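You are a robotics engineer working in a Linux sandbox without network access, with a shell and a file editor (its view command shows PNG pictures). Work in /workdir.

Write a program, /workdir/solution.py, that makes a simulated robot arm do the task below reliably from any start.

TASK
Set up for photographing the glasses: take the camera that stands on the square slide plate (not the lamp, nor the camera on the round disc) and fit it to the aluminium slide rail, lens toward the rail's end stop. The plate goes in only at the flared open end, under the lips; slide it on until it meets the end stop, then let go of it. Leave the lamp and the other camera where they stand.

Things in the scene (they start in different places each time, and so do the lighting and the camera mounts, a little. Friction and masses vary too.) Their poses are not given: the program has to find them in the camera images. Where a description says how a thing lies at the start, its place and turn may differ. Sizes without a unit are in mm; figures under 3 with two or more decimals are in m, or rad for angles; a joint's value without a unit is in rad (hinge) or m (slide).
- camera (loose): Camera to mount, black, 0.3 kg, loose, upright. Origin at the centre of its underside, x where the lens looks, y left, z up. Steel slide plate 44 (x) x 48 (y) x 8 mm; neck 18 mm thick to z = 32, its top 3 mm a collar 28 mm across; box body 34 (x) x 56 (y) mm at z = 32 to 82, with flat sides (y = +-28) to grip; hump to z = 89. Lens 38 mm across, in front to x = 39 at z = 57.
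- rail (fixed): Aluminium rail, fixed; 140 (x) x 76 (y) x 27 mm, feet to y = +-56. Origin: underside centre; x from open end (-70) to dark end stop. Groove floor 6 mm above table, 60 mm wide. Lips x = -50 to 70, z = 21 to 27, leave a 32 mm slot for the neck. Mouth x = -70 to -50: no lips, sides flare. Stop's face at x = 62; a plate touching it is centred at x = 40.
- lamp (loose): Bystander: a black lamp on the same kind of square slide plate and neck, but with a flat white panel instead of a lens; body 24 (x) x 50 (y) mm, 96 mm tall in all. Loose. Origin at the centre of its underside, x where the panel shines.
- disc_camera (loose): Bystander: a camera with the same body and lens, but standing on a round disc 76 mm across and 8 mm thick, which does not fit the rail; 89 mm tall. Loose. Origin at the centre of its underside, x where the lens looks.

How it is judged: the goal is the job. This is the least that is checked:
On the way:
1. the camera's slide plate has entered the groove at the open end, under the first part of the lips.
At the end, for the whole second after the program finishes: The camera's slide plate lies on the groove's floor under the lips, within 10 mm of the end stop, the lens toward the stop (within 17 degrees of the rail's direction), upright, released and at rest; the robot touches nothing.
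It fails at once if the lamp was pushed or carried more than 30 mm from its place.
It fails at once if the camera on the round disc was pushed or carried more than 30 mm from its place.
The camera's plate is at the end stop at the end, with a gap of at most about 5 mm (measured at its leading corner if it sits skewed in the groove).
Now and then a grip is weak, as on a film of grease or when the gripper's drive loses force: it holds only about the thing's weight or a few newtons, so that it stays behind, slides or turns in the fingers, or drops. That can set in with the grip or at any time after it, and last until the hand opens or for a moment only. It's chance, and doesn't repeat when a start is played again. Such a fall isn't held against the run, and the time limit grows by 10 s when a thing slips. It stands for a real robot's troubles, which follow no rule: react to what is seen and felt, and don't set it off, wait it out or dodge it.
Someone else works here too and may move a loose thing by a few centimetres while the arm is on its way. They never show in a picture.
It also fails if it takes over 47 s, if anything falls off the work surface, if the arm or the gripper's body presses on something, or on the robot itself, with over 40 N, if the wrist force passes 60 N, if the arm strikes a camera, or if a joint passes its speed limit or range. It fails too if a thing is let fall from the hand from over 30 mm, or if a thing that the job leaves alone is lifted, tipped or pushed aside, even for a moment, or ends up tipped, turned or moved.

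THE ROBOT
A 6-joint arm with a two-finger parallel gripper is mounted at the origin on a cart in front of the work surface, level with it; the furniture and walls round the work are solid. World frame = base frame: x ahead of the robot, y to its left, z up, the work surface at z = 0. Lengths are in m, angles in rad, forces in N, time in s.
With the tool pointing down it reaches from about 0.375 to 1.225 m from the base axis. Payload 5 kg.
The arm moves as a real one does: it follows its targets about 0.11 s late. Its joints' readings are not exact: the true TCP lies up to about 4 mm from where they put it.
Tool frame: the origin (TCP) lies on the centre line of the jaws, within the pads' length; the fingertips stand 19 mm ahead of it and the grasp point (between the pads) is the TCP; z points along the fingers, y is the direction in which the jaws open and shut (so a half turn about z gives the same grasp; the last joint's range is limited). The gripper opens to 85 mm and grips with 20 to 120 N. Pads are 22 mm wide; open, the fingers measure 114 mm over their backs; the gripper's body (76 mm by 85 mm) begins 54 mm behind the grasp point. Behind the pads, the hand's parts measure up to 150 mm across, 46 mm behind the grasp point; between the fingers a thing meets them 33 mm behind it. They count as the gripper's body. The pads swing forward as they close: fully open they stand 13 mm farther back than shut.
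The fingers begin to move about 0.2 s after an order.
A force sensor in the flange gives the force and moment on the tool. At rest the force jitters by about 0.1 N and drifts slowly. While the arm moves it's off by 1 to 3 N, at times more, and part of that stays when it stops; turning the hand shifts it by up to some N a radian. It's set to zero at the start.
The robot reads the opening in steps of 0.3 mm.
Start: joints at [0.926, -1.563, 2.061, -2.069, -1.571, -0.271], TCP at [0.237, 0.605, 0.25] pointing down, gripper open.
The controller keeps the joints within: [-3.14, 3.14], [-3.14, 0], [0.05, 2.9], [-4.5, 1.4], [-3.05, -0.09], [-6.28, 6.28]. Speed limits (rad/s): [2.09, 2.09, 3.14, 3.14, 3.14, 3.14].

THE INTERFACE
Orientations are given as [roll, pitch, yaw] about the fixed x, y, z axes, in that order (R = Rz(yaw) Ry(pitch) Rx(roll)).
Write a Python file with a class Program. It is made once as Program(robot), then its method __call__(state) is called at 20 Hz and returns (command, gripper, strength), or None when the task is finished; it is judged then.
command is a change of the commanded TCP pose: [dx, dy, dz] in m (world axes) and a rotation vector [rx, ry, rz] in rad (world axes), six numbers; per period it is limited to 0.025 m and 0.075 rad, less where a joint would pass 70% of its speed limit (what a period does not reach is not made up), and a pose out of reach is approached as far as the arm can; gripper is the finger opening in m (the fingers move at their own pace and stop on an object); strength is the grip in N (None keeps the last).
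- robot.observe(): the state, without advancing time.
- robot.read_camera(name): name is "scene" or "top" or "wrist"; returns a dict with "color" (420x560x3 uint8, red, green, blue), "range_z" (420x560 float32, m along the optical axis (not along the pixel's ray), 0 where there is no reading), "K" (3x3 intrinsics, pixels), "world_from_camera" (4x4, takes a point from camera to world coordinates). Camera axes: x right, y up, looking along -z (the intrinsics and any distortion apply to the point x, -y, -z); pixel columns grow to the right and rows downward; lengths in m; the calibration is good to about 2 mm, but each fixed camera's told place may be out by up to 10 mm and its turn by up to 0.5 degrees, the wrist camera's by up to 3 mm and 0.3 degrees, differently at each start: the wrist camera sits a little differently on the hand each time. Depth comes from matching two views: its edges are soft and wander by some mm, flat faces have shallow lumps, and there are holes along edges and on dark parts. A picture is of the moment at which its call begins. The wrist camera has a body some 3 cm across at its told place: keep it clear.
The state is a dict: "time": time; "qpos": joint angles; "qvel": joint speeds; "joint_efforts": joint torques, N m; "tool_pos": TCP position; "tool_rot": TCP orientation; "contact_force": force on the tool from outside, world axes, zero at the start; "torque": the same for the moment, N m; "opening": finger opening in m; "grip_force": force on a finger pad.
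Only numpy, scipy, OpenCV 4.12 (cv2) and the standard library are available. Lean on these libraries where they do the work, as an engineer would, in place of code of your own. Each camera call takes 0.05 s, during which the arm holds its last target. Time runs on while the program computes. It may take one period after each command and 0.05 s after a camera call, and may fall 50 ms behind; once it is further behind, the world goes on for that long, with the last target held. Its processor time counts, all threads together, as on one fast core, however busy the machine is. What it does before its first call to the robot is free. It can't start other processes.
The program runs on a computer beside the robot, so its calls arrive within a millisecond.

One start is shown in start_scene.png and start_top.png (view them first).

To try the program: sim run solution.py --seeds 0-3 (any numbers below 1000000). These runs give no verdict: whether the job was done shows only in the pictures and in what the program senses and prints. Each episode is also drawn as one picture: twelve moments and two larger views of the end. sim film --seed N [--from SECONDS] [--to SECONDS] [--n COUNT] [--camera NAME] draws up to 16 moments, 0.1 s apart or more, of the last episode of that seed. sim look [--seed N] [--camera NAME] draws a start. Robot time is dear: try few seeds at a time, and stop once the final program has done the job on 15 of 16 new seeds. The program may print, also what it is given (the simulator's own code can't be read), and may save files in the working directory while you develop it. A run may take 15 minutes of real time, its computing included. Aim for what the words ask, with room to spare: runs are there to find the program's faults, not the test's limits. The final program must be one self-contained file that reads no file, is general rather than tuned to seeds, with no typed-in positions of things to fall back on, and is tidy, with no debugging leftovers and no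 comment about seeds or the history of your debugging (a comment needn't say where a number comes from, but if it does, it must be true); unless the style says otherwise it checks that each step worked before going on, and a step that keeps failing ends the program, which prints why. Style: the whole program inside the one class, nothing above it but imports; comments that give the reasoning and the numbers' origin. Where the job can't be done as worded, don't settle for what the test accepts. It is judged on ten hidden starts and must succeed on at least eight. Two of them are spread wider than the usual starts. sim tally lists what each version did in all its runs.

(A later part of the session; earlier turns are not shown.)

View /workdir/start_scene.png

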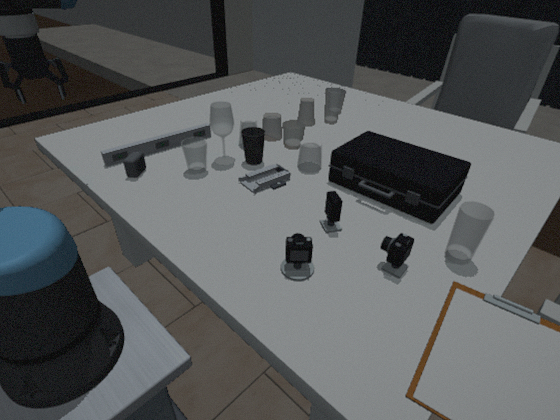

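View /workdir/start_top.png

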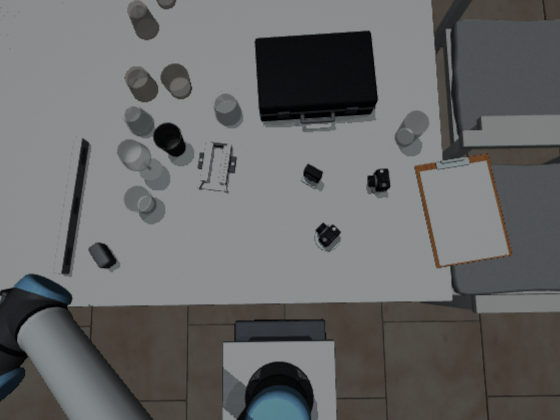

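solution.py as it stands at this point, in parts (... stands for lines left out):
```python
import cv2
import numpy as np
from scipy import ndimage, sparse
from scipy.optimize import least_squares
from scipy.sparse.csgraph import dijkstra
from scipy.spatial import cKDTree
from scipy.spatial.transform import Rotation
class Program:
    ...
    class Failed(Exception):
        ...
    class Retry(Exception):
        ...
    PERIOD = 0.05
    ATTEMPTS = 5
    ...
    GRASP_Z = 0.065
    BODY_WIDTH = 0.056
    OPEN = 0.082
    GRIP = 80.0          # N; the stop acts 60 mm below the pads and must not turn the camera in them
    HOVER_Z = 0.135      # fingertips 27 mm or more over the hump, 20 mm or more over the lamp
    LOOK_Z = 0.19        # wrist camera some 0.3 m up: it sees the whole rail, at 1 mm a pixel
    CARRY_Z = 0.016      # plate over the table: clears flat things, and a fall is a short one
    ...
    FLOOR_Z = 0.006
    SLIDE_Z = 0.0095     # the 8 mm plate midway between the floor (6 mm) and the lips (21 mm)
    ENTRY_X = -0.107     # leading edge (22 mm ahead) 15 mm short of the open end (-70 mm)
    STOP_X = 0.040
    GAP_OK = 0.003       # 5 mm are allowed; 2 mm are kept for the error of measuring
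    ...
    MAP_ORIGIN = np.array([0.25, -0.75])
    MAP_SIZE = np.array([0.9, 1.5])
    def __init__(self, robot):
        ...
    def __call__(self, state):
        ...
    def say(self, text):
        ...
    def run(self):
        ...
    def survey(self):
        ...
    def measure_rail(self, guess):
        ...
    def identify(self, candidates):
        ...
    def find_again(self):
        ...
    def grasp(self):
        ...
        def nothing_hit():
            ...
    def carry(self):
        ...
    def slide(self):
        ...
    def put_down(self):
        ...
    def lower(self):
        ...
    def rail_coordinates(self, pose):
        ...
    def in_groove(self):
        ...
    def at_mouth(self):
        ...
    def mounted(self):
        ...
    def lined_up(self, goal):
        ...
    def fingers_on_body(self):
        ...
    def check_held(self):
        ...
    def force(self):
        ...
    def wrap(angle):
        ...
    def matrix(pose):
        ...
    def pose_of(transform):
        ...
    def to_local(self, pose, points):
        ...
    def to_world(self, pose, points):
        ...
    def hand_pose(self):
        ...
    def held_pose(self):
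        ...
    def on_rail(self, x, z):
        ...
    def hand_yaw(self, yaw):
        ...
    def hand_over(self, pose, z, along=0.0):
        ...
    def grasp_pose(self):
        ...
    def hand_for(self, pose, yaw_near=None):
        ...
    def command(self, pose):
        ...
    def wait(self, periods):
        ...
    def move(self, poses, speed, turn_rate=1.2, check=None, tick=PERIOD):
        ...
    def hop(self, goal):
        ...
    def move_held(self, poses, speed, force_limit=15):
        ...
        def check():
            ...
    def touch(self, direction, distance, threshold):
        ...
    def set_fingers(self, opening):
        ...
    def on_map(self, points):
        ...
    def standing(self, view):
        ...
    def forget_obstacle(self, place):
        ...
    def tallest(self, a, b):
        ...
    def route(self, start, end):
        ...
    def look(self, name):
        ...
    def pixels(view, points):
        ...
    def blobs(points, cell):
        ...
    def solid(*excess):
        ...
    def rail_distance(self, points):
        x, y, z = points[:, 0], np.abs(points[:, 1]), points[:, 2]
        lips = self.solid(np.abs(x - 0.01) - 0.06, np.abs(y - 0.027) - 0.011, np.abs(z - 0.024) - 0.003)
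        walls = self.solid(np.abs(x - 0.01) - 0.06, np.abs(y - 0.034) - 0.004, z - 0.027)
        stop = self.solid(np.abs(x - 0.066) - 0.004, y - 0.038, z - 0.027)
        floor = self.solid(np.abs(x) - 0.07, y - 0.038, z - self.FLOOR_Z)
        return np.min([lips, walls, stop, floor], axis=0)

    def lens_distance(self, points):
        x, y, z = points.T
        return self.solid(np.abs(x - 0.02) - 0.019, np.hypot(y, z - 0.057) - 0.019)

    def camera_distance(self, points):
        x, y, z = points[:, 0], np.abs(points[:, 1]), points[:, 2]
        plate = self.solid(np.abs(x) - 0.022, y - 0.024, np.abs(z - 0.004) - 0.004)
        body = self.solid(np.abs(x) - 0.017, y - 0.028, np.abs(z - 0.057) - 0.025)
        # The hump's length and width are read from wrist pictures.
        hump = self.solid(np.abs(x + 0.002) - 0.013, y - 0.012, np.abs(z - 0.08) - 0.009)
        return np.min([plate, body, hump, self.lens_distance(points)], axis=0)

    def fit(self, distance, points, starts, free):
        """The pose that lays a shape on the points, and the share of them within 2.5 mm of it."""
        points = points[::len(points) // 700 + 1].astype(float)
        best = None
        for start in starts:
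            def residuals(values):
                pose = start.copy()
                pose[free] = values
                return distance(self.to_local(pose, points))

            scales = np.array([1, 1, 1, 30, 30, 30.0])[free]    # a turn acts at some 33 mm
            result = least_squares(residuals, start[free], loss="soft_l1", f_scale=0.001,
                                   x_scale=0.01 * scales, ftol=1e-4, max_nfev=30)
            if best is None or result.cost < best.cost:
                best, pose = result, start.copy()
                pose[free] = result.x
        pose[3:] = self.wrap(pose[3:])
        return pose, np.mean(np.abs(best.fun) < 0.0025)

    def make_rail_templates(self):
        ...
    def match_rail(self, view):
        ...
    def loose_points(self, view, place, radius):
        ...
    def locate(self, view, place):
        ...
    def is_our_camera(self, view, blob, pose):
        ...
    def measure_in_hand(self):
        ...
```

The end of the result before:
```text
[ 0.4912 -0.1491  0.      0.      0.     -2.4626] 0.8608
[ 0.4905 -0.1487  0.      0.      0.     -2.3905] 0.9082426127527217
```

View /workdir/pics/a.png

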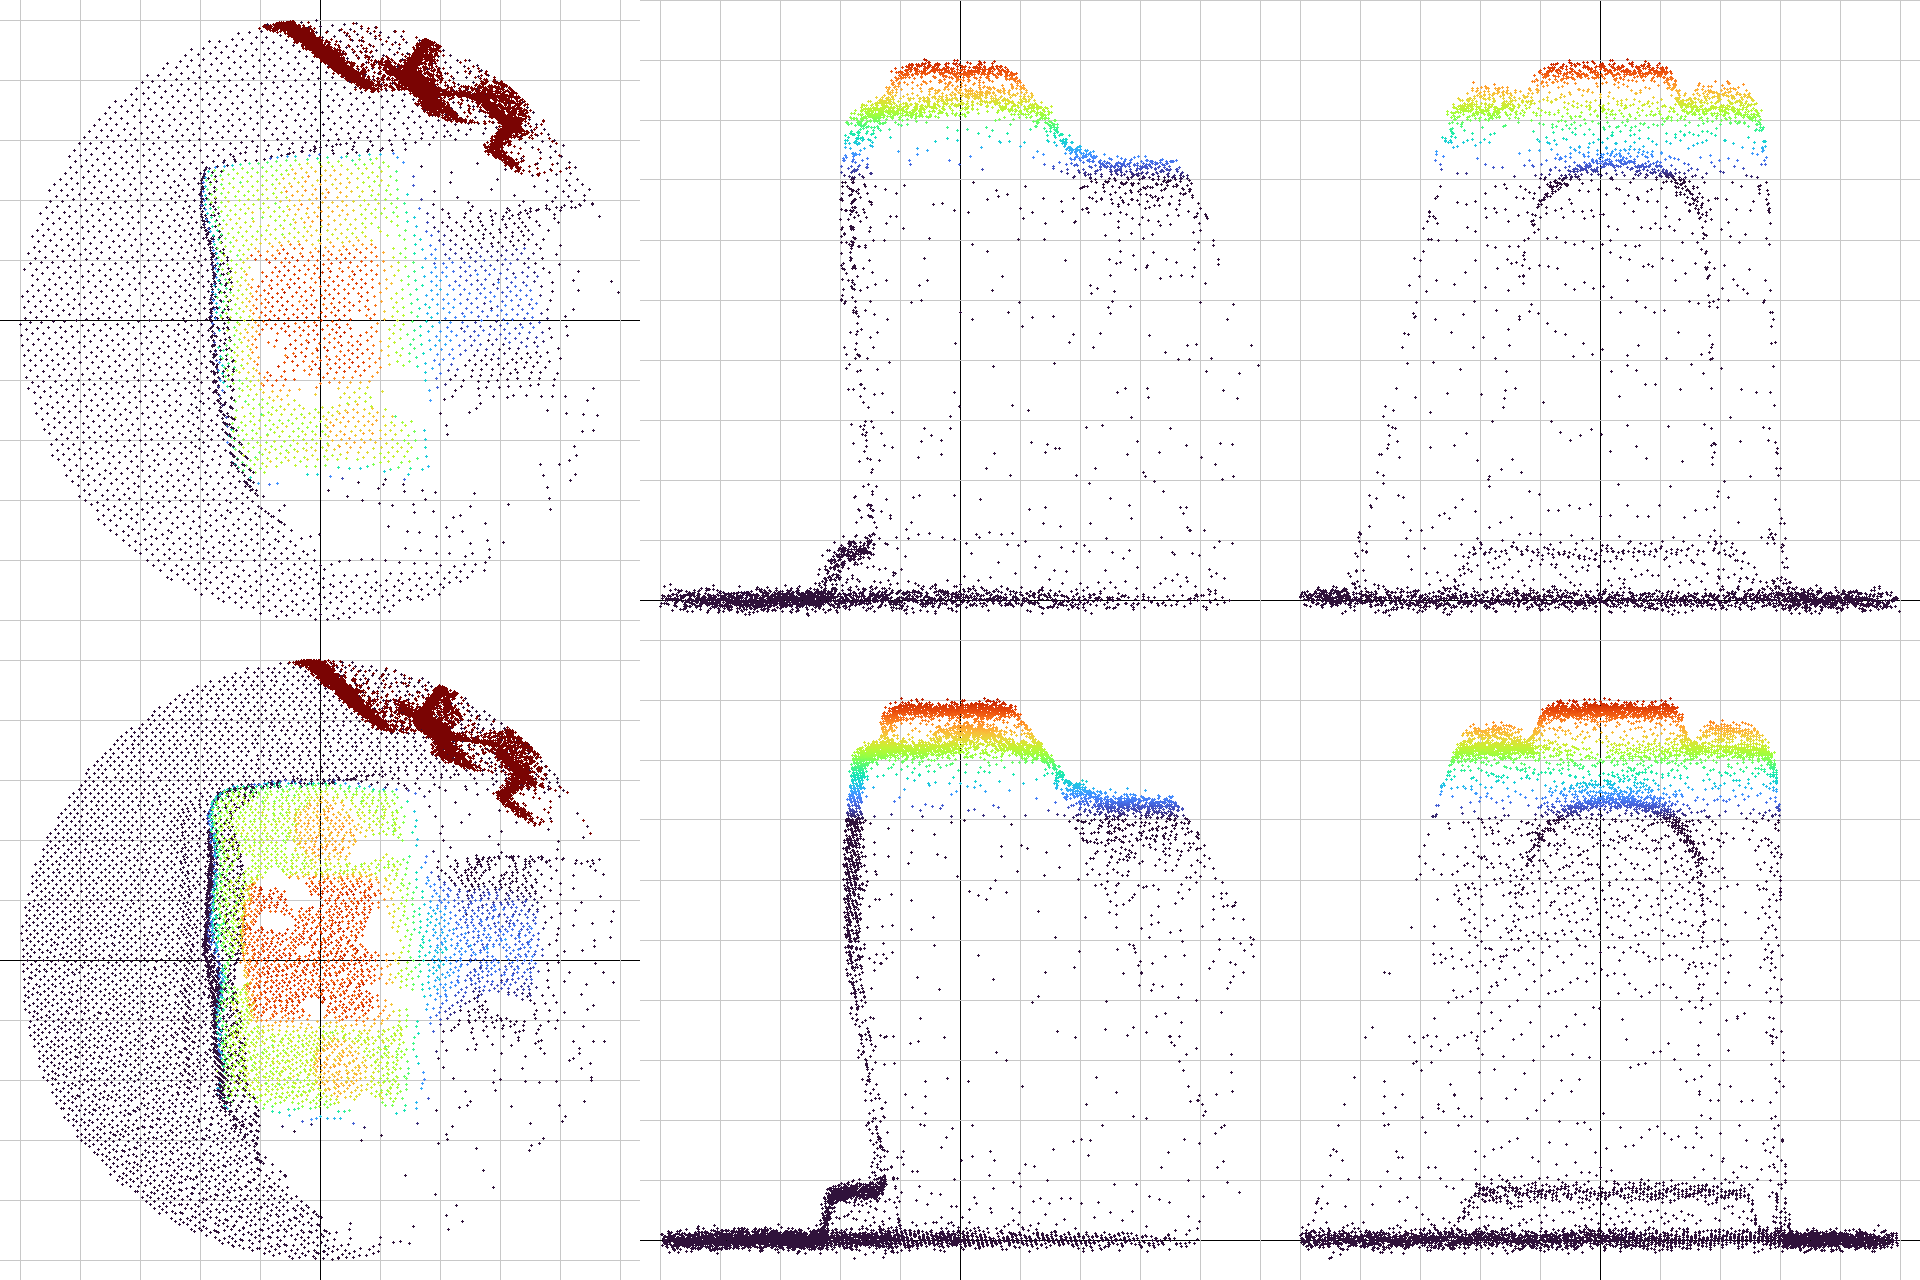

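```bash
cd /workdir; python3 - <<'E'
s=open('solution.py').read()
a=s.index("    def lens_distance"); b=s.index("    def fit(")
s=s[:a]+'''    def camera_distance(self, points):
        x, y, z = points[:, 0], np.abs(points[:, 1]), points[:, 2]
        plate = self.solid(np.abs(x) - 0.022, y - 0.024, np.abs(z - 0.004) - 0.004)
        body = self.solid(np.abs(x) - 0.017, y - 0.028, np.abs(z - 0.057) - 0.025)
        # The hump's outline, the two dials and the slimmer front of the lens are read from wrist
        # pictures.
        hump = self.solid(np.abs(x + 0.001) - 0.012, y - 0.012, np.abs(z - 0.08) - 0.009)
        dials = self.solid(np.hypot(x - 0.003, y - 0.019) - 0.0055, np.abs(z - 0.08) - 0.005)
        radius = np.hypot(y, z - 0.057)
        ring = self.solid(np.abs(x - 0.015) - 0.008, radius - 0.019)
        lens = self.solid(np.abs(x - 0.02) - 0.019, radius - 0.0165)
        return np.min([plate, body, hump, dials, ring, lens], axis=0)

'''+s[b:]
s=s.replace('''        return np.min([lips, walls, stop, floor], axis=0)''','''        # The slant and height of the flared sides are read from wrist pictures.
        flare = self.solid(np.abs(x + 0.06) - 0.01, np.abs(y - 0.037 + 0.33 * (x + 0.06)) - 0.003, z - 0.02)
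        return np.min([lips, walls, stop, floor, flare], axis=0)''')
s=s.replace("points[::len(points) // 700 + 1]","points[::len(points) // 1500 + 1]")
open('solution.py','w').write(s)
E
OMP_NUM_THREADS=1 python3 off.py | grep -v None | head -9
cat > devtail.py <<'E'

import pickle, time as _t
Base = Program
class Program(Base):
    def __init__(s, robot):
        np.set_printoptions(precision=4, suppress=True, linewidth=170)
        s.frames=[]; s.log=[]; s.tag=''; s.id=int(_t.time()*100)%10**8
        outer=s
        class R:
            def observe(q): return robot.observe()
            def read_camera(q,n):
                st=robot.observe(); d=robot.read_camera(n); e=dict(d); e['name']=n; e['st']=st; e['tag']=outer.tag
                if outer.tag=='look' or len(outer.log)%4==0: outer.frames.append(e)
                return d
        super().__init__(R())
    def look(s,n):
        s.tag='look'; v=super().look(n); s.tag=''; return v
    def locate(s,v,p):
        r=super().locate(v,p); s.say(f"   locate {r} rail {None if r is None else s.rail_coordinates(r)} tz {s.table_z:.4f}"); return r
    def measure_in_hand(s):
        r=super().measure_in_hand(); s.say(f"   inhand {r} {s.pose_of(s.in_hand) if r else ''} rail {s.rail_coordinates(s.camera)} {s.camera[3:]} tz {s.table_z:.4f}"); return r
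    def __call__(s,st):
        r=super().__call__(st)
        s.log.append(np.r_[st['time'],st['tool_pos'],st['contact_force'],st['opening'],st['grip_force'],st['tool_rot'],st['torque']])
        r=s.hook(st,r)
        if r is None:
            print('id',s.id); pickle.dump((s.frames,np.array(s.log),s.rail),open(f'data/run{s.id}.pkl','wb'))
        return r
    def hook(s,st,r): return r
E
cat solution.py devtail.py > dev.py; sim run dev.py --seeds 1
```

```text
[0.674  0.214  0.     0.     0.     0.6981] [array([ 0.5178, -0.2988], dtype=float32), array([ 0.4853, -0.1483], dtype=float32), array([0.7079, 0.3277], dtype=float32), array([ 0.6519, -0.1256], dtype=float32), array([0.5998, 0.3887], dtype=float32)] 0.08813018 0.18583022
(array([0.6765, 0.2102, 0.    , 0.    , 0.    , 0.7283]), np.float64(0.9927243330638642)) 0.001982936313290329 0.020664790000000044
(array([0.6763, 0.21  , 0.    , 0.    , 0.    , 0.7364]), np.float64(0.9943593875906527)) 0.0020099915458550166 0.018348599999999993
(array([0.6759, 0.2099, 0.    , 0.    , 0.    , 0.7405]), np.float64(1.0)) 0.0016560516744864584 0.019171049999999967
(array([0.6742, 0.2116, 0.    , 0.    , 0.    , 0.7295]), np.float64(0.9977426636568849)) 0.00166078096928024 0.011914789999999953
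7 [ 0.4853 -0.1483] [ 0.4919 -0.15   -0.0006  0.0045  0.0038 -2.3823] 0.05706606999999997
8 [ 0.4853 -0.1483] [ 0.4916 -0.1496 -0.0005  0.0033  0.0039 -2.372 ] 0.05361389999999999
9 [ 0.4853 -0.1483] [ 0.4916 -0.1494 -0.0004 -0.0011  0.0041 -2.3562] 0.05456664999999994
10 [ 0.4853 -0.1483] [ 0.4919 -0.1495 -0.0005 -0.001   0.0032 -2.363 ] 0.05129165999999996
seed 1: ran (31.42 s, 0.22 s of it while the program computed)
  peaks (forces smoothed over 0.04 s; joint_speed as a share of its limit): {'wrist_N': 15.22, 'joint_speed': 0.51}
  printed:
    [  3.0 s] rail at [0.678 0.213], heading 43 deg
    [  5.1 s]    locate None rail None tz 0.0015
    [  6.0 s]    locate [ 0.4956 -0.1496 -0.0005  0.0008 -0.0012 -2.3841] rail [-0.3802 -0.142  -0.0005] tz 0.0016
    [  6.0 s] camera at [ 0.496 -0.15 ], heading -137 deg
    [  9.2 s]    locate [ 0.4921 -0.148  -0.0004  0.      0.0071 -2.3697] rail [-0.3816 -0.1384 -0.0004] tz 0.0013
    [  9.9 s]    locate [ 0.4919 -0.1476 -0.0005 -0.0037  0.0068 -2.375 ] rail [-0.3816 -0.138  -0.0005] tz 0.0012
    [ 11.4 s]    inhand True [ 0.0007 -0.001   0.0655  3.1368 -0.0102  3.1384] rail [-0.3812 -0.1379 -0.0004] [-0.0037  0.0106 -2.3718] tz 0.0010
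    [ 12.2 s] no way round the other things: going over them
    [ 16.5 s] trying again: the camera has run into something
    [ 16.7 s]    inhand True [ 0.0006 -0.0031  0.0645  3.1367 -0.0087 -3.1362] rail [-0.1077 -0.0018  0.0465] [ 0.0005 -0.0006  0.4932] tz 0.0018
    [ 19.7 s]    locate [ 0.601   0.1383 -0.0005  0.0002  0.0066  0.5065] rail [-0.1073 -0.0022 -0.0005] tz 0.0018
    [ 20.5 s]    locate [ 0.6008  0.1382 -0.0005 -0.0018  0.007   0.4966] rail [-0.1076 -0.0021 -0.0005] tz 0.0017
    [ 22.0 s]    inhand True [ 0.0006 -0.0028  0.0655  3.1403 -0.0112  3.1413] rail [-0.108  -0.0051 -0.0004] [-0.0018  0.0105  0.497 ] tz 0.0016
    [ 23.5 s]    inhand True [ 0.001  -0.0028  0.0656  3.1403 -0.0121  3.1415] rail [-0.1076  0.0002  0.0157] [0.0003 0.0013 0.746 ] tz 0.0016
    [ 27.7 s] the end stop is felt
    [ 27.9 s]    inhand True [ 0.0009 -0.0023  0.0657  3.1403 -0.0107 -3.1383] rail [0.0381 0.0006 0.0089] [ 0.0004 -0.0008  0.743 ] tz 0.0018
    [ 30.1 s]    locate [0.706  0.2394 0.0054 0.0038 0.0062 0.7438] rail [0.0383 0.0007 0.0054] tz 0.0019
    [ 30.1 s] gap to the stop 1.7 mm, skew 0.1 deg
    [ 30.1 s] done: the camera stands at the end stop
    id 21424579
seed 1 drawn, picture: /workdir/pics/film_2_1.png
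1 run
```

View /workdir/pics/film_2_1.png

```bash
cd /workdir; cat > lg.py <<'E'
import pickle,sys,numpy as np
np.set_printoptions(precision=4,suppress=True,linewidth=200)
f,L,rail=pickle.load(open(f'data/run{sys.argv[1]}.pkl','rb'))
for r in L:
    if float(sys.argv[2])<=r[0]<=float(sys.argv[3]): print('%.2f'%r[0],r[1:4],'F',r[4:7].round(1),'o %.4f g %.1f yaw %.2f'%(r[7],r[8],r[11]),r[12:].round(2))
E
python3 lg.py 21424579 10.3 19.5;python3 lg.py 21424579 24 29.5
```

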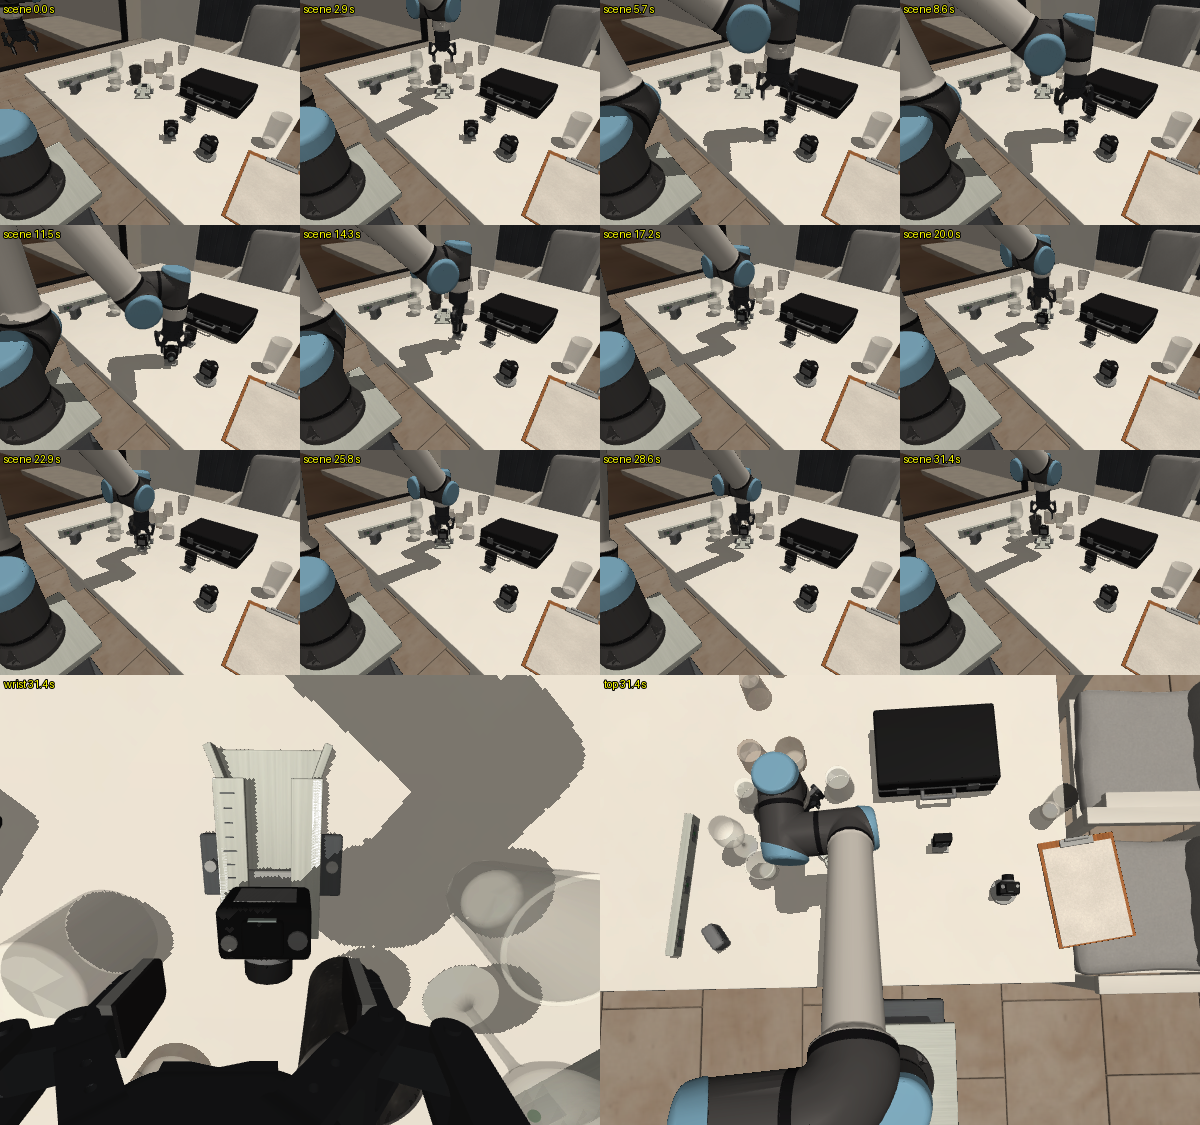

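```text
10.32 [ 0.4919 -0.1482  0.0856] F [-1.7 -1.9  0.7] o 0.0819 g 0.0 yaw 0.77 [ 0.02 -0.01  0.01]
10.37 [ 0.4918 -0.1482  0.0817] F [-2.4 -1.4  0.9] o 0.0819 g 0.0 yaw 0.77 [0.03 0.   0.  ]
10.42 [ 0.4918 -0.1482  0.0779] F [-2.7 -0.9 -0.1] o 0.0819 g 0.0 yaw 0.77 [ 0.01 -0.    0.  ]
10.47 [ 0.4918 -0.1481  0.0742] F [-2.3 -1.3  0.2] o 0.0819 g 0.0 yaw 0.77 [ 0.02 -0.01  0.  ]
10.52 [ 0.4917 -0.1481  0.0712] F [-2.2 -1.9 -0.1] o 0.0819 g 0.0 yaw 0.77 [ 0.03 -0.    0.01]
10.57 [ 0.4917 -0.1481  0.0689] F [-2.7 -0.9 -0.7] o 0.0819 g 0.0 yaw 0.77 [0.02 0.01 0.  ]
10.62 [ 0.4917 -0.148   0.0672] F [-1.8 -0.9 -0.5] o 0.0819 g 0.0 yaw 0.77 [ 0.02  0.01 -0.  ]
10.67 [ 0.4917 -0.148   0.0663] F [-2.8 -1.   0.3] o 0.0819 g 0.0 yaw 0.77 [0.01 0.   0.  ]
10.72 [ 0.4917 -0.148   0.066 ] F [-2.9 -1.2  0.3] o 0.0819 g 0.0 yaw 0.77 [ 0.02 -0.   -0.  ]
10.77 [ 0.4917 -0.1481  0.0658] F [-2.4 -1.4  0.2] o 0.0819 g 0.0 yaw 0.77 [0.02 0.   0.  ]
10.82 [ 0.4917 -0.1481  0.0658] F [-2.5 -1.   0.3] o 0.0819 g 0.0 yaw 0.77 [ 0.01 -0.01 -0.  ]
10.87 [ 0.4917 -0.1481  0.0658] F [-2.7 -1.1  0.1] o 0.0819 g 0.0 yaw 0.77 [ 0.02 -0.    0.01]
10.92 [ 0.4918 -0.1481  0.0658] F [-2.4 -1.2  0.2] o 0.0819 g 0.0 yaw 0.77 [ 0.01 -0.01 -0.  ]
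10.97 [ 0.4918 -0.1481  0.0658] F [-2.4 -1.1  0.4] o 0.0819 g 0.0 yaw 0.77 [ 0.01 -0.    0.  ]
11.02 [ 0.4918 -0.1481  0.0658] F [-2.5 -1.1  0.5] o 0.0764 g 0.0 yaw 0.77 [ 0.02 -0.    0.01]
11.07 [ 0.4918 -0.1481  0.0658] F [-2.4 -1.2  0.5] o 0.0696 g 0.0 yaw 0.77 [ 0.01 -0.    0.  ]
11.12 [ 0.4918 -0.1481  0.0658] F [-2.5 -1.3  0.5] o 0.0626 g 0.0 yaw 0.77 [0.02 0.   0.01]
11.17 [ 0.4918 -0.1481  0.0658] F [-17.2   8.1  68. ] o 0.0552 g 56.7 yaw 0.77 [ 3.09  4.39 -0.06]
11.22 [ 0.4922 -0.1484  0.0662] F [-1.3 -1.4  8.1] o 0.0549 g 85.0 yaw 0.77 [-0.14 -0.32 -0.  ]
11.27 [ 0.4922 -0.1484  0.0662] F [-2.  -1.1  6.7] o 0.0549 g 85.1 yaw 0.77 [ 0.11 -0.09 -0.  ]
11.32 [ 0.4922 -0.1484  0.0662] F [-1.9 -1.1  7.2] o 0.0549 g 85.1 yaw 0.77 [ 0.12 -0.09 -0.01]
11.37 [ 0.4922 -0.1484  0.0662] F [-1.9 -1.1  6.9] o 0.0549 g 85.1 yaw 0.77 [ 0.13 -0.08 -0.  ]
11.52 [ 0.4921 -0.1484  0.0662] F [-1.6 -2.2 -0.7] o 0.0549 g 84.6 yaw 0.77 [-0.1  -0.15  0.  ]
11.62 [ 0.4917 -0.148   0.0679] F [-3.4 -1.3 -4.1] o 0.0549 g 84.6 yaw 0.77 [0.01 0.01 0.01]
11.72 [ 0.4919 -0.1478  0.0724] F [-2.5 -2.3 -3.3] o 0.0549 g 84.6 yaw 0.77 [-0.   -0.01  0.01]
11.82 [ 0.4922 -0.1478  0.0778] F [-2.4 -1.  -2.6] o 0.0549 g 84.6 yaw 0.77 [ 0.02 -0.01  0.  ]
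11.87 [ 0.4923 -0.1477  0.0799] F [-3.1 -1.  -1.9] o 0.0549 g 84.6 yaw 0.77 [0.05 0.   0.  ]
11.92 [ 0.4924 -0.1477  0.0814] F [-2.8 -0.7 -2.1] o 0.0549 g 84.6 yaw 0.77 [ 0.04 -0.02 -0.  ]
11.97 [ 0.4925 -0.1477  0.0821] F [-2.1 -1.6 -2.4] o 0.0549 g 84.6 yaw 0.77 [ 0.05 -0.01  0.  ]
12.02 [ 0.4924 -0.1477  0.0823] F [-2.2 -1.3 -2.7] o 0.0549 g 84.6 yaw 0.77 [ 0.06 -0.    0.  ]
12.07 [ 0.4924 -0.1477  0.0824] F [-2.4 -1.7 -2.8] o 0.0549 g 84.6 yaw 0.77 [ 0.05 -0.01 -0.  ]
12.37 [ 0.4923 -0.1476  0.0826] F [-2.6 -1.4 -4.3] o 0.0549 g 84.6 yaw 0.77 [ 0.04 -0.01 -0.  ]
12.47 [ 0.4923 -0.1476  0.0857] F [-2.5 -0.8 -3.7] o 0.0549 g 84.6 yaw 0.79 [ 0.03 -0.04 -0.01]
12.57 [ 0.4924 -0.1476  0.0929] F [-1.4 -0.9 -3.1] o 0.0549 g 84.6 yaw 0.85 [ 0.02 -0.05  0.01]
12.67 [ 0.4925 -0.1476  0.1013] F [-0.9 -1.1 -2.2] o 0.0549 g 84.6 yaw 0.92 [ 0.02 -0.06  0.  ]
12.77 [ 0.4926 -0.1476  0.1099] F [-1.9 -1.8 -2.6] o 0.0549 g 84.6 yaw 0.99 [ 0.02 -0.04  0.  ]
12.87 [ 0.4928 -0.1472  0.1182] F [-0.7 -2.6 -2.1] o 0.0549 g 84.6 yaw 1.06 [-0.3  0.1  0. ]
12.97 [ 0.4947 -0.1422  0.1215] F [-0.8 -1.4 -1.3] o 0.0549 g 84.6 yaw 1.13 [-0.18  0.09 -0.01]
13.07 [ 0.4974 -0.1347  0.122 ] F [-0.5 -1.2 -2.2] o 0.0549 g 84.6 yaw 1.20 [-0.12  0.08 -0.  ]
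13.17 [ 0.5002 -0.1267  0.1221] F [-0.2  0.3 -1.1] o 0.0549 g 84.6 yaw 1.26 [-0.1   0.07 -0.01]
13.27 [ 0.5032 -0.1187  0.1221] F [ 1.4  0.7 -2.5] o 0.0549 g 84.6 yaw 1.33 [-0.11  0.06 -0.01]
13.37 [ 0.5062 -0.1106  0.1221] F [ 0.9  0.4 -1.7] o 0.0549 g 84.6 yaw 1.40 [-0.1   0.06 -0.02]
13.47 [ 0.5092 -0.1025  0.1221] F [ 0.6 -0.9 -1.9] o 0.0549 g 84.6 yaw 1.47 [-0.1   0.07 -0.02]
13.57 [ 0.5122 -0.0945  0.1221] F [ 1.1 -0.  -1.6] o 0.0549 g 84.6 yaw 1.54 [-0.11  0.07 -0.02]
13.67 [ 0.5151 -0.0864  0.1221] F [ 2.7  1.2 -2.6] o 0.0549 g 84.6 yaw 1.61 [-0.11  0.07 -0.03]
13.77 [ 0.5181 -0.0784  0.1221] F [ 2.7  1.2 -2.5] o 0.0549 g 84.6 yaw 1.68 [-0.1   0.06 -0.04]
13.87 [ 0.5211 -0.0703  0.1221] F [ 2.7  1.9 -2.8] o 0.0549 g 84.6 yaw 1.75 [-0.1   0.07 -0.04]
13.97 [ 0.5241 -0.0623  0.1221] F [ 1.6  3.  -2.4] o 0.0549 g 84.6 yaw 1.82 [-0.09  0.07 -0.04]
14.07 [ 0.5271 -0.0542  0.1221] F [ 1.8  2.  -1.8] o 0.0549 g 84.6 yaw 1.89 [-0.1   0.08 -0.04]
14.17 [ 0.5301 -0.0462  0.1221] F [ 3.2  3.2 -0.1] o 0.0549 g 84.6 yaw 1.96 [-0.1   0.08 -0.06]
14.27 [ 0.5331 -0.0381  0.1221] F [ 2.   3.1 -1.8] o 0.0549 g 84.6 yaw 2.03 [-0.1   0.07 -0.06]
14.37 [ 0.5361 -0.0301  0.1221] F [ 1.8  4.2 -1.9] o 0.0549 g 84.6 yaw 2.10 [-0.1   0.08 -0.07]
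14.47 [ 0.539  -0.022   0.1221] F [ 2.   6.6 -2.9] o 0.0549 g 84.6 yaw 2.17 [-0.09  0.08 -0.08]
14.57 [ 0.542  -0.014   0.1221] F [ 1.4  5.8 -2.9] o 0.0549 g 84.6 yaw 2.24 [-0.09  0.07 -0.08]
14.67 [ 0.545  -0.0059  0.1221] F [ 2.8  5.6 -2.1] o 0.0549 g 84.6 yaw 2.31 [-0.09  0.08 -0.09]
14.77 [0.548  0.0022 0.1221] F [ 2.6  6.6 -3. ] o 0.0549 g 84.6 yaw 2.37 [-0.1   0.08 -0.1 ]
14.87 [0.551  0.0102 0.1221] F [ 1.5  6.1 -1.6] o 0.0549 g 84.6 yaw 2.44 [-0.1   0.08 -0.11]
14.97 [0.554  0.0183 0.1221] F [ 1.5  6.4 -1.9] o 0.0549 g 84.6 yaw 2.51 [-0.1   0.08 -0.12]
15.07 [0.557  0.0263 0.1221] F [ 1.7  7.6 -1.5] o 0.0549 g 84.6 yaw 2.58 [-0.09  0.08 -0.13]
15.17 [0.5599 0.0344 0.1221] F [ 1.   7.6 -2.7] o 0.0549 g 84.6 yaw 2.65 [-0.1   0.07 -0.13]
15.27 [0.5629 0.0424 0.1221] F [ 0.5  9.7 -2.2] o 0.0549 g 84.6 yaw 2.72 [-0.1   0.08 -0.15]
15.37 [0.5659 0.0505 0.1221] F [ 1.5  7.5 -2.1] o 0.0549 g 84.6 yaw 2.79 [-0.09  0.09 -0.16]
15.47 [0.5689 0.0585 0.1221] F [ 0.   8.5 -2.5] o 0.0549 g 84.6 yaw 2.86 [-0.1   0.08 -0.16]
15.57 [0.5719 0.0666 0.1221] F [-0.5  9.7 -2.8] o 0.0549 g 84.6 yaw 2.93 [-0.1   0.09 -0.17]
15.67 [0.5749 0.0746 0.1221] F [-1.1 10.2 -3.2] o 0.0549 g 84.6 yaw 3.00 [-0.1   0.09 -0.18]
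15.77 [0.5779 0.0827 0.1221] F [-0.4 11.2 -4.2] o 0.0549 g 84.6 yaw 3.07 [-0.1   0.08 -0.18]
15.87 [0.5809 0.0907 0.1221] F [-1.6  9.5 -2.3] o 0.0549 g 84.6 yaw 3.14 [-0.11  0.1  -0.19]
15.97 [0.5838 0.0988 0.1221] F [-1.7 10.1 -1.4] o 0.0549 g 84.6 yaw -3.08 [-0.1   0.09 -0.19]
16.07 [0.5868 0.1069 0.1221] F [-2.7 10.2 -3.7] o 0.0549 g 84.6 yaw -3.01 [-0.11  0.09 -0.2 ]
16.17 [0.5898 0.1149 0.1221] F [-2.8 12.5 -1.7] o 0.0549 g 84.6 yaw -2.94 [-0.1   0.1  -0.21]
16.27 [0.5928 0.123  0.1221] F [-2.7 12.6 -2.7] o 0.0549 g 84.6 yaw -2.87 [-0.11  0.09 -0.23]
16.37 [0.5958 0.131  0.122 ] F [-3.6 11.4 -2.2] o 0.0549 g 84.6 yaw -2.80 [-0.08  0.08 -0.21]
16.47 [0.5985 0.1381 0.1211] F [-3.5 13.8 -1.4] o 0.0549 g 84.6 yaw -2.73 [ 0.26  0.02 -0.22]
16.52 [0.5994 0.1397 0.1184] F [-4.2 13.  -2.3] o 0.0549 g 84.6 yaw -2.69 [ 0.15 -0.06 -0.22]
16.57 [0.5992 0.1403 0.1152] F [-4.7 13.  -3.8] o 0.0549 g 84.6 yaw -2.66 [ 0.1   0.07 -0.21]
16.62 [0.5991 0.1406 0.1135] F [-3.5 13.2 -2.5] o 0.0549 g 84.6 yaw -2.65 [ 0.07  0.07 -0.22]
16.72 [0.5992 0.1407 0.1126] F [-4.2 13.2 -1.6] o 0.0549 g 84.6 yaw -2.64 [ 0.06  0.06 -0.23]
16.77 [0.5993 0.1407 0.1122] F [-4.2 12.6 -1.4] o 0.0549 g 84.6 yaw -2.64 [ 0.07  0.05 -0.22]
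16.82 [0.5994 0.1407 0.1111] F [-4.5 13.1 -1.4] o 0.0549 g 84.6 yaw -2.64 [ 0.06  0.06 -0.22]
16.87 [0.5995 0.1407 0.1093] F [-3.6 13.  -1.8] o 0.0549 g 84.6 yaw -2.64 [ 0.06  0.05 -0.23]
16.92 [0.5995 0.1407 0.1065] F [-3.3 12.7 -0.8] o 0.0549 g 84.6 yaw -2.64 [ 0.06  0.05 -0.22]
16.97 [0.5995 0.1407 0.1029] F [-4.2 12.1 -0.2] o 0.0549 g 84.6 yaw -2.64 [ 0.06  0.05 -0.22]
17.02 [0.5995 0.1407 0.0986] F [-3.6 12.9 -1.6] o 0.0549 g 84.6 yaw -2.64 [ 0.06  0.06 -0.22]
17.07 [0.5994 0.1407 0.094 ] F [-4.8 13.  -2.6] o 0.0549 g 84.6 yaw -2.64 [ 0.06  0.05 -0.23]
17.12 [0.5994 0.1407 0.0893] F [-3.8 13.  -2.3] o 0.0549 g 84.6 yaw -2.64 [ 0.06  0.06 -0.22]
17.17 [0.5994 0.1407 0.0847] F [-3.6 13.4 -2.2] o 0.0549 g 84.6 yaw -2.64 [ 0.05  0.06 -0.23]
17.22 [0.5993 0.1407 0.0804] F [-4.  13.1 -3.1] o 0.0549 g 84.6 yaw -2.64 [ 0.06  0.06 -0.23]
17.27 [0.5992 0.1407 0.0766] F [-4.  12.  -3.3] o 0.0549 g 84.6 yaw -2.64 [ 0.05  0.06 -0.22]
17.32 [0.5992 0.1407 0.0737] F [-3.6 12.5 -3.3] o 0.0549 g 84.6 yaw -2.64 [ 0.06  0.07 -0.22]
17.37 [0.5992 0.1407 0.0718] F [-3.6 12.3 -3.7] o 0.0549 g 84.6 yaw -2.64 [ 0.05  0.05 -0.23]
17.42 [0.5991 0.1407 0.0707] F [-4.1 13.  -2.8] o 0.0549 g 84.6 yaw -2.64 [ 0.06  0.06 -0.23]
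17.47 [0.5992 0.1407 0.0703] F [-3.8 13.  -2.3] o 0.0549 g 84.6 yaw -2.64 [ 0.06  0.05 -0.22]
17.52 [0.5992 0.1407 0.0701] F [-3.6 12.8 -2.2] o 0.0549 g 84.6 yaw -2.64 [ 0.05  0.05 -0.23]
17.57 [0.5993 0.1407 0.0701] F [-3.9 12.9 -1.7] o 0.0549 g 84.6 yaw -2.64 [ 0.06  0.05 -0.22]
17.62 [0.5993 0.1407 0.0699] F [-4.  13.1 -2. ] o 0.0549 g 84.6 yaw -2.64 [ 0.06  0.05 -0.23]
17.67 [0.5993 0.1407 0.0695] F [-4.1 12.9 -1.9] o 0.0549 g 84.6 yaw -2.64 [ 0.06  0.06 -0.23]
17.72 [0.5993 0.1407 0.0691] F [-3.7 13.4 -2.2] o 0.0549 g 84.6 yaw -2.64 [ 0.06  0.05 -0.23]
17.77 [0.5993 0.1407 0.0686] F [-4.4 12.9 -2. ] o 0.0549 g 84.6 yaw -2.64 [ 0.06  0.06 -0.22]
17.82 [0.5993 0.1407 0.0681] F [-4.1 13.1 -2.3] o 0.0549 g 84.6 yaw -2.64 [ 0.06  0.06 -0.23]
17.87 [0.5993 0.1407 0.0676] F [-3.4 13.2 -1.7] o 0.0549 g 84.6 yaw -2.64 [ 0.05  0.06 -0.23]
17.92 [0.5993 0.1407 0.0671] F [-3.4 13.4 -1.9] o 0.0549 g 84.6 yaw -2.64 [ 0.06  0.05 -0.22]
17.97 [0.5993 0.1407 0.0666] F [-3.5 13.5  2.5] o 0.0549 g 85.2 yaw -2.64 [ 0.19  0.01 -0.24]
18.02 [0.5996 0.1408 0.0665] F [-6.8 13.9 11. ] o 0.0549 g 86.3 yaw -2.64 [ 0.43  1.24 -0.22]
18.07 [0.5997 0.1407 0.0666] F [-5.5 13.3  5.4] o 0.0549 g 85.7 yaw -2.64 [ 0.12  0.7  -0.21]
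18.12 [0.5996 0.1407 0.0666] F [-4.1 12.6  2.2] o 0.0549 g 85.1 yaw -2.64 [-0.01  0.27 -0.21]
18.17 [0.5996 0.1407 0.0666] F [-4.  12.5  1.2] o 0.0549 g 85.0 yaw -2.64 [-0.03  0.08 -0.22]
18.22 [0.5996 0.1407 0.0667] F [-3.7 12.7  1.1] o 0.0549 g 84.9 yaw -2.64 [-0.04  0.02 -0.21]
18.27 [0.5996 0.1407 0.0667] F [-3.6 12.5  0.5] o 0.0549 g 84.9 yaw -2.64 [-0.03 -0.02 -0.22]
18.32 [0.5996 0.1407 0.0667] F [-3.8 12.6  0.6] o 0.0549 g 84.9 yaw -2.64 [-0.03 -0.01 -0.22]
18.37 [0.5996 0.1407 0.0667] F [-3.4 12.6  1.1] o 0.0549 g 84.9 yaw -2.64 [-0.03 -0.02 -0.22]
18.42 [0.5995 0.1407 0.0666] F [-4.4 12.9  0.6] o 0.0609 g 0.0 yaw -2.64 [ 0.07  0.05 -0.23]
18.47 [0.5995 0.1407 0.0666] F [-4.1 12.7  0.9] o 0.0680 g 0.0 yaw -2.64 [ 0.07  0.03 -0.22]
18.52 [0.5995 0.1407 0.0666] F [-3.9 12.9  0.6] o 0.0748 g 0.0 yaw -2.64 [ 0.06  0.04 -0.22]
18.57 [0.5995 0.1407 0.0666] F [-4.3 13.   1.1] o 0.0811 g 0.0 yaw -2.64 [ 0.07  0.05 -0.22]
18.62 [0.5995 0.1407 0.0666] F [-3.6 13.3  0.4] o 0.0819 g 0.0 yaw -2.64 [ 0.07  0.04 -0.23]
18.67 [0.5995 0.1407 0.0666] F [-4.1 12.7  0.2] o 0.0819 g 0.0 yaw -2.64 [ 0.07  0.05 -0.22]
18.72 [0.5995 0.1407 0.0666] F [-3.9 13.1  0.5] o 0.0819 g 0.0 yaw -2.64 [ 0.06  0.04 -0.22]
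18.77 [0.5995 0.1407 0.0666] F [-3.8 13.4  0.7] o 0.0819 g 0.0 yaw -2.64 [ 0.07  0.04 -0.23]
18.82 [0.5995 0.1407 0.0666] F [-4.2 12.8  0.4] o 0.0819 g 0.0 yaw -2.64 [ 0.06  0.05 -0.23]
18.87 [0.5995 0.1407 0.0667] F [-3.9 12.6  0.4] o 0.0819 g 0.0 yaw -2.64 [ 0.06  0.04 -0.22]
18.92 [0.5994 0.1407 0.0673] F [-4.1 12.5 -0.4] o 0.0819 g 0.0 yaw -2.64 [ 0.06  0.04 -0.22]
18.97 [0.5993 0.1407 0.0692] F [-4.1 12.9 -1.2] o 0.0819 g 0.0 yaw -2.64 [ 0.06  0.04 -0.22]
19.02 [0.5993 0.1407 0.0726] F [-4.2 12.8 -1.4] o 0.0819 g 0.0 yaw -2.64 [ 0.07  0.04 -0.23]
19.07 [0.5992 0.1407 0.0778] F [-4.5 12.3 -2. ] o 0.0819 g 0.0 yaw -2.64 [ 0.06  0.02 -0.22]
19.12 [0.5993 0.1407 0.0846] F [-4.6 12.2 -2. ] o 0.0819 g 0.0 yaw -2.64 [ 0.07  0.04 -0.22]
19.17 [0.5994 0.1407 0.0925] F [-4.9 11.3 -0.5] o 0.0819 g 0.0 yaw -2.64 [ 0.07  0.03 -0.22]
19.22 [0.5995 0.1407 0.101 ] F [-3.6 12.5 -0. ] o 0.0819 g 0.0 yaw -2.64 [ 0.07  0.03 -0.22]
19.27 [0.5996 0.1407 0.1096] F [-3.1 12.2 -0.7] o 0.0819 g 0.0 yaw -2.64 [ 0.07  0.03 -0.22]
19.32 [0.5997 0.1407 0.1177] F [-3.2 12.1  0.4] o 0.0819 g 0.0 yaw -2.64 [ 0.08  0.03 -0.23]
19.37 [0.5998 0.1407 0.1246] F [-3.8 11.9  0.5] o 0.0819 g 0.0 yaw -2.64 [ 0.07  0.02 -0.23]
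19.42 [0.5998 0.1407 0.13  ] F [-3.8 12.9  0.7] o 0.0819 g 0.0 yaw -2.64 [ 0.07  0.02 -0.22]
19.47 [0.5998 0.1407 0.1337] F [-4.3 12.4  0.8] o 0.0819 g 0.0 yaw -2.64 [ 0.07  0.02 -0.22]
24.07 [0.5979 0.1422 0.0765] F [-5.2 12.8 -2.2] o 0.0549 g 85.0 yaw -2.40 [ 0.06  0.06 -0.23]
24.17 [0.5979 0.1422 0.0765] F [-5.6 13.  -2.3] o 0.0549 g 85.0 yaw -2.40 [ 0.05  0.07 -0.23]
24.22 [0.5978 0.1421 0.0765] F [-5.7 13.2 -2.1] o 0.0549 g 85.0 yaw -2.40 [ 0.05  0.08 -0.23]
24.32 [0.5978 0.1423 0.0765] F [-6.2 11.6 -2.2] o 0.0549 g 85.0 yaw -2.40 [-0.02  0.17 -0.23]
24.42 [0.5994 0.1437 0.0765] F [-6.6 11.8 -2.4] o 0.0549 g 85.0 yaw -2.40 [-0.09  0.2  -0.24]
24.52 [0.603  0.147  0.0765] F [-5.6 12.3 -3. ] o 0.0549 g 85.0 yaw -2.40 [-0.04  0.13 -0.23]
24.62 [0.6073 0.1509 0.0766] F [-6.5 12.1 -3. ] o 0.0549 g 85.0 yaw -2.40 [-0.04  0.13 -0.23]
24.72 [0.6116 0.1548 0.0766] F [-6.4 12.6 -2.5] o 0.0549 g 85.0 yaw -2.40 [-0.03  0.12 -0.23]
24.82 [0.6159 0.1588 0.0765] F [-6.4 12.2 -2.6] o 0.0549 g 85.0 yaw -2.40 [-0.03  0.12 -0.22]
24.92 [0.6202 0.1628 0.0765] F [-6.5 12.4 -2.6] o 0.0549 g 85.0 yaw -2.40 [-0.03  0.12 -0.23]
25.02 [0.6245 0.1668 0.0765] F [-6.  11.3 -2.3] o 0.0549 g 85.0 yaw -2.40 [-0.03  0.13 -0.22]
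25.12 [0.6289 0.1708 0.0765] F [-5.8 11.7 -1.7] o 0.0549 g 85.0 yaw -2.40 [-0.03  0.12 -0.24]
25.22 [0.6332 0.1748 0.0765] F [-6.1 12.4 -2.1] o 0.0549 g 85.0 yaw -2.40 [-0.03  0.13 -0.24]
25.32 [0.6375 0.1788 0.0765] F [-6.  11.9 -1.8] o 0.0549 g 85.0 yaw -2.40 [-0.03  0.12 -0.23]
25.42 [0.6418 0.1828 0.0765] F [-7.1 12.2 -1.8] o 0.0549 g 85.0 yaw -2.40 [-0.02  0.13 -0.22]
25.52 [0.6461 0.1868 0.0765] F [-6.7 12.1 -3.3] o 0.0549 g 85.0 yaw -2.40 [-0.03  0.12 -0.23]
25.62 [0.6504 0.1908 0.0765] F [-6.1 12.2 -2.6] o 0.0549 g 85.0 yaw -2.40 [-0.03  0.12 -0.23]
25.72 [0.6548 0.1948 0.0765] F [-6.1 11.5 -2.9] o 0.0549 g 85.0 yaw -2.40 [-0.03  0.12 -0.23]
25.82 [0.6591 0.1988 0.0765] F [-7.  12.4 -2.4] o 0.0549 g 85.0 yaw -2.40 [-0.03  0.12 -0.23]
25.92 [0.6634 0.2028 0.0765] F [-6.  12.  -2.3] o 0.0549 g 85.0 yaw -2.40 [-0.03  0.13 -0.24]
26.02 [0.6677 0.2068 0.0765] F [-6.5 11.8 -2.1] o 0.0549 g 85.0 yaw -2.40 [-0.03  0.13 -0.23]
26.12 [0.672  0.2107 0.0765] F [-6.3 11.6 -2.8] o 0.0549 g 85.0 yaw -2.40 [-0.03  0.12 -0.23]
26.22 [0.6764 0.2147 0.0765] F [-5.8 12.1 -2.5] o 0.0549 g 85.0 yaw -2.40 [-0.03  0.12 -0.24]
26.32 [0.6807 0.2187 0.0765] F [-5.5 12.1 -2.4] o 0.0549 g 85.0 yaw -2.40 [-0.03  0.13 -0.23]
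26.42 [0.685  0.2227 0.0765] F [-7.  11.5 -2.6] o 0.0549 g 85.0 yaw -2.40 [-0.03  0.13 -0.22]
26.52 [0.6893 0.2267 0.0765] F [-5.8 12.  -2.4] o 0.0549 g 85.0 yaw -2.40 [-0.04  0.12 -0.22]
26.62 [0.6936 0.2307 0.0765] F [-6.2 12.2 -3. ] o 0.0549 g 85.0 yaw -2.40 [-0.04  0.13 -0.23]
26.72 [0.6979 0.2346 0.0765] F [-6.4 12.7 -2.4] o 0.0549 g 85.0 yaw -2.40 [ 0.06  0.03 -0.24]
26.77 [0.6995 0.2361 0.0765] F [-5.8 12.4 -1.6] o 0.0549 g 85.0 yaw -2.40 [ 0.12  0.   -0.22]
26.82 [0.7006 0.2371 0.0765] F [-5.7 12.3 -2.4] o 0.0549 g 85.0 yaw -2.40 [ 0.11 -0.01 -0.23]
26.87 [0.7011 0.2376 0.0765] F [-5.7 12.4 -2.2] o 0.0549 g 85.0 yaw -2.40 [ 0.09  0.03 -0.22]
26.92 [0.7013 0.2379 0.0765] F [-6.  12.6 -2.2] o 0.0549 g 85.0 yaw -2.40 [ 0.07  0.05 -0.23]
27.02 [0.7014 0.238  0.0765] F [-6.1 12.5 -2.4] o 0.0549 g 85.0 yaw -2.40 [ 0.04  0.08 -0.23]
27.07 [0.7016 0.2381 0.0765] F [-6.  12.2 -2.2] o 0.0549 g 85.0 yaw -2.40 [ 0.04  0.08 -0.24]
27.12 [0.7018 0.2384 0.0765] F [-6.  12.3 -2.1] o 0.0549 g 85.0 yaw -2.40 [ 0.04  0.08 -0.22]
27.17 [0.7022 0.2386 0.0765] F [-5.9 12.3 -2.3] o 0.0549 g 85.0 yaw -2.40 [ 0.05  0.06 -0.23]
27.22 [0.7025 0.239  0.0765] F [-5.7 12.  -2.5] o 0.0549 g 85.0 yaw -2.40 [ 0.05  0.06 -0.23]
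27.27 [0.7029 0.2393 0.0765] F [-6.1 12.3 -2.7] o 0.0549 g 85.0 yaw -2.40 [ 0.05  0.06 -0.23]
27.32 [0.7032 0.2396 0.0765] F [-5.8 12.3 -2.3] o 0.0549 g 85.0 yaw -2.40 [ 0.05  0.06 -0.23]
27.37 [0.7036 0.24   0.0765] F [-6.2 12.4 -2.5] o 0.0549 g 85.0 yaw -2.40 [ 0.05  0.05 -0.23]
27.42 [0.704  0.2403 0.0765] F [-5.9 12.4 -2.5] o 0.0549 g 85.0 yaw -2.40 [ 0.06  0.05 -0.23]
27.47 [0.7043 0.2407 0.0765] F [-6.4 12.4 -2.8] o 0.0549 g 85.0 yaw -2.40 [ 0.05  0.06 -0.24]
27.52 [0.7047 0.241  0.0765] F [-7.8 10.5 -1.8] o 0.0549 g 85.0 yaw -2.40 [-0.5   0.67 -0.28]
27.57 [0.7048 0.2411 0.0763] F [-9.7  9.3 -2. ] o 0.0549 g 85.0 yaw -2.40 [-1.01  1.18 -0.34]
27.62 [0.7047 0.241  0.0763] F [-7.2 10.7 -2.7] o 0.0549 g 85.0 yaw -2.40 [-0.54  0.58 -0.29]
27.67 [0.7046 0.2409 0.0763] F [-6.8 11.6 -2.3] o 0.0549 g 85.0 yaw -2.40 [-0.19  0.33 -0.26]
27.72 [0.7045 0.2409 0.0764] F [-6.5 12.2 -2.7] o 0.0549 g 84.9 yaw -2.40 [-0.1   0.23 -0.25]
27.77 [0.7045 0.2409 0.0764] F [-6.6 12.3 -2.4] o 0.0549 g 84.9 yaw -2.40 [-0.07  0.2  -0.24]
27.82 [0.7045 0.2409 0.0764] F [-6.3 12.2 -2.3] o 0.0549 g 84.9 yaw -2.40 [-0.06  0.19 -0.24]
27.87 [0.7045 0.2409 0.0764] F [-6.6 12.4 -2.7] o 0.0549 g 84.9 yaw -2.40 [-0.06  0.19 -0.23]
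27.97 [0.7045 0.2408 0.0764] F [-6.4 12.3 -2.5] o 0.0549 g 84.9 yaw -2.40 [-0.07  0.22 -0.24]
28.02 [0.7045 0.2408 0.0763] F [-6.5 12.1 -1.9] o 0.0549 g 84.9 yaw -2.40 [-0.13  0.26 -0.25]
28.07 [0.7045 0.2408 0.0759] F [-6.2 11.9 -2. ] o 0.0549 g 84.9 yaw -2.40 [-0.11  0.24 -0.24]
28.12 [0.7045 0.2408 0.0755] F [-6.  12.2 -1.8] o 0.0549 g 84.9 yaw -2.40 [-0.09  0.22 -0.24]
28.17 [0.7045 0.2408 0.075 ] F [-6.1 12.5 -2.2] o 0.0549 g 84.9 yaw -2.40 [-0.08  0.2  -0.25]
28.22 [0.7045 0.2408 0.0745] F [-6.  12.9 -2.2] o 0.0549 g 84.9 yaw -2.40 [-0.07  0.19 -0.24]
28.27 [0.7045 0.2408 0.074 ] F [-6.1 12.  -2. ] o 0.0549 g 84.9 yaw -2.40 [-0.07  0.19 -0.24]
28.32 [0.7045 0.2408 0.0735] F [-5.5 11.9 -2.1] o 0.0549 g 84.9 yaw -2.40 [-0.07  0.19 -0.24]
28.37 [0.7045 0.2409 0.073 ] F [-5.9 13.5  4.7] o 0.0549 g 85.6 yaw -2.40 [ 0.38  0.28 -0.24]
28.42 [0.7047 0.2409 0.073 ] F [-7.9 12.2  5.4] o 0.0549 g 85.8 yaw -2.40 [-0.12  0.99 -0.28]
28.47 [0.7047 0.2409 0.073 ] F [-7.6 11.9  3.7] o 0.0549 g 85.8 yaw -2.40 [-0.21  0.9  -0.29]
28.52 [0.7047 0.2409 0.073 ] F [-7.2 11.4  2.8] o 0.0549 g 85.8 yaw -2.40 [-0.23  0.73 -0.28]
28.57 [0.7047 0.2409 0.073 ] F [-7.1 11.4  1.9] o 0.0549 g 85.8 yaw -2.40 [-0.23  0.65 -0.27]
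28.62 [0.7047 0.2409 0.073 ] F [-6.9 12.   2.1] o 0.0549 g 85.8 yaw -2.40 [-0.22  0.63 -0.27]
28.67 [0.7047 0.2409 0.073 ] F [-7.2 11.7  1.7] o 0.0549 g 85.8 yaw -2.40 [-0.22  0.63 -0.27]
28.72 [0.7047 0.2409 0.073 ] F [-7.  11.6  2.2] o 0.0549 g 85.8 yaw -2.40 [-0.21  0.63 -0.27]
28.77 [0.7047 0.2409 0.073 ] F [-6.7 11.7  2.1] o 0.0549 g 85.8 yaw -2.40 [-0.2   0.63 -0.28]
28.82 [0.7047 0.2409 0.0729] F [-5.6 12.5  0.4] o 0.0607 g 0.0 yaw -2.40 [ 0.06  0.06 -0.22]
28.87 [0.7047 0.2409 0.073 ] F [-5.3 12.3  0.3] o 0.0680 g 0.0 yaw -2.40 [ 0.06  0.05 -0.22]
28.92 [0.7048 0.2409 0.073 ] F [-5.5 12.4  0.2] o 0.0748 g 0.0 yaw -2.40 [ 0.06  0.05 -0.23]
28.97 [0.7048 0.2409 0.073 ] F [-5.5 12.3  0.4] o 0.0811 g 0.0 yaw -2.40 [ 0.06  0.06 -0.23]
29.02 [0.7048 0.2409 0.073 ] F [-5.5 12.4  0.2] o 0.0819 g 0.0 yaw -2.40 [ 0.05  0.05 -0.23]
29.07 [0.7048 0.2409 0.073 ] F [-5.4 12.8  0.2] o 0.0819 g 0.0 yaw -2.40 [ 0.06  0.05 -0.22]
29.12 [0.7048 0.2409 0.073 ] F [-5.6 12.7  0.3] o 0.0819 g 0.0 yaw -2.40 [ 0.06  0.05 -0.23]
29.17 [0.7048 0.2409 0.073 ] F [-5.5 12.6  0.5] o 0.0819 g 0.0 yaw -2.40 [ 0.06  0.05 -0.23]
29.22 [0.7048 0.2409 0.073 ] F [-5.6 12.5  0.4] o 0.0819 g 0.0 yaw -2.40 [ 0.06  0.05 -0.23]
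29.27 [0.7048 0.2409 0.0731] F [-5.6 12.2 -0.1] o 0.0819 g 0.0 yaw -2.40 [ 0.05  0.05 -0.23]
29.32 [0.7046 0.2409 0.0737] F [-5.7 12.2 -0.7] o 0.0819 g 0.0 yaw -2.40 [ 0.06  0.06 -0.23]
29.37 [0.7046 0.2408 0.0757] F [-5.7 13.5 -1.2] o 0.0819 g 0.0 yaw -2.40 [ 0.05  0.05 -0.23]
29.42 [0.7045 0.2408 0.0792] F [-5.4 13.5 -1.5] o 0.0819 g 0.0 yaw -2.40 [ 0.06  0.05 -0.23]
29.47 [0.7045 0.2408 0.0845] F [-5.7 13.4 -1.7] o 0.0819 g 0.0 yaw -2.40 [ 0.07  0.04 -0.23]
```

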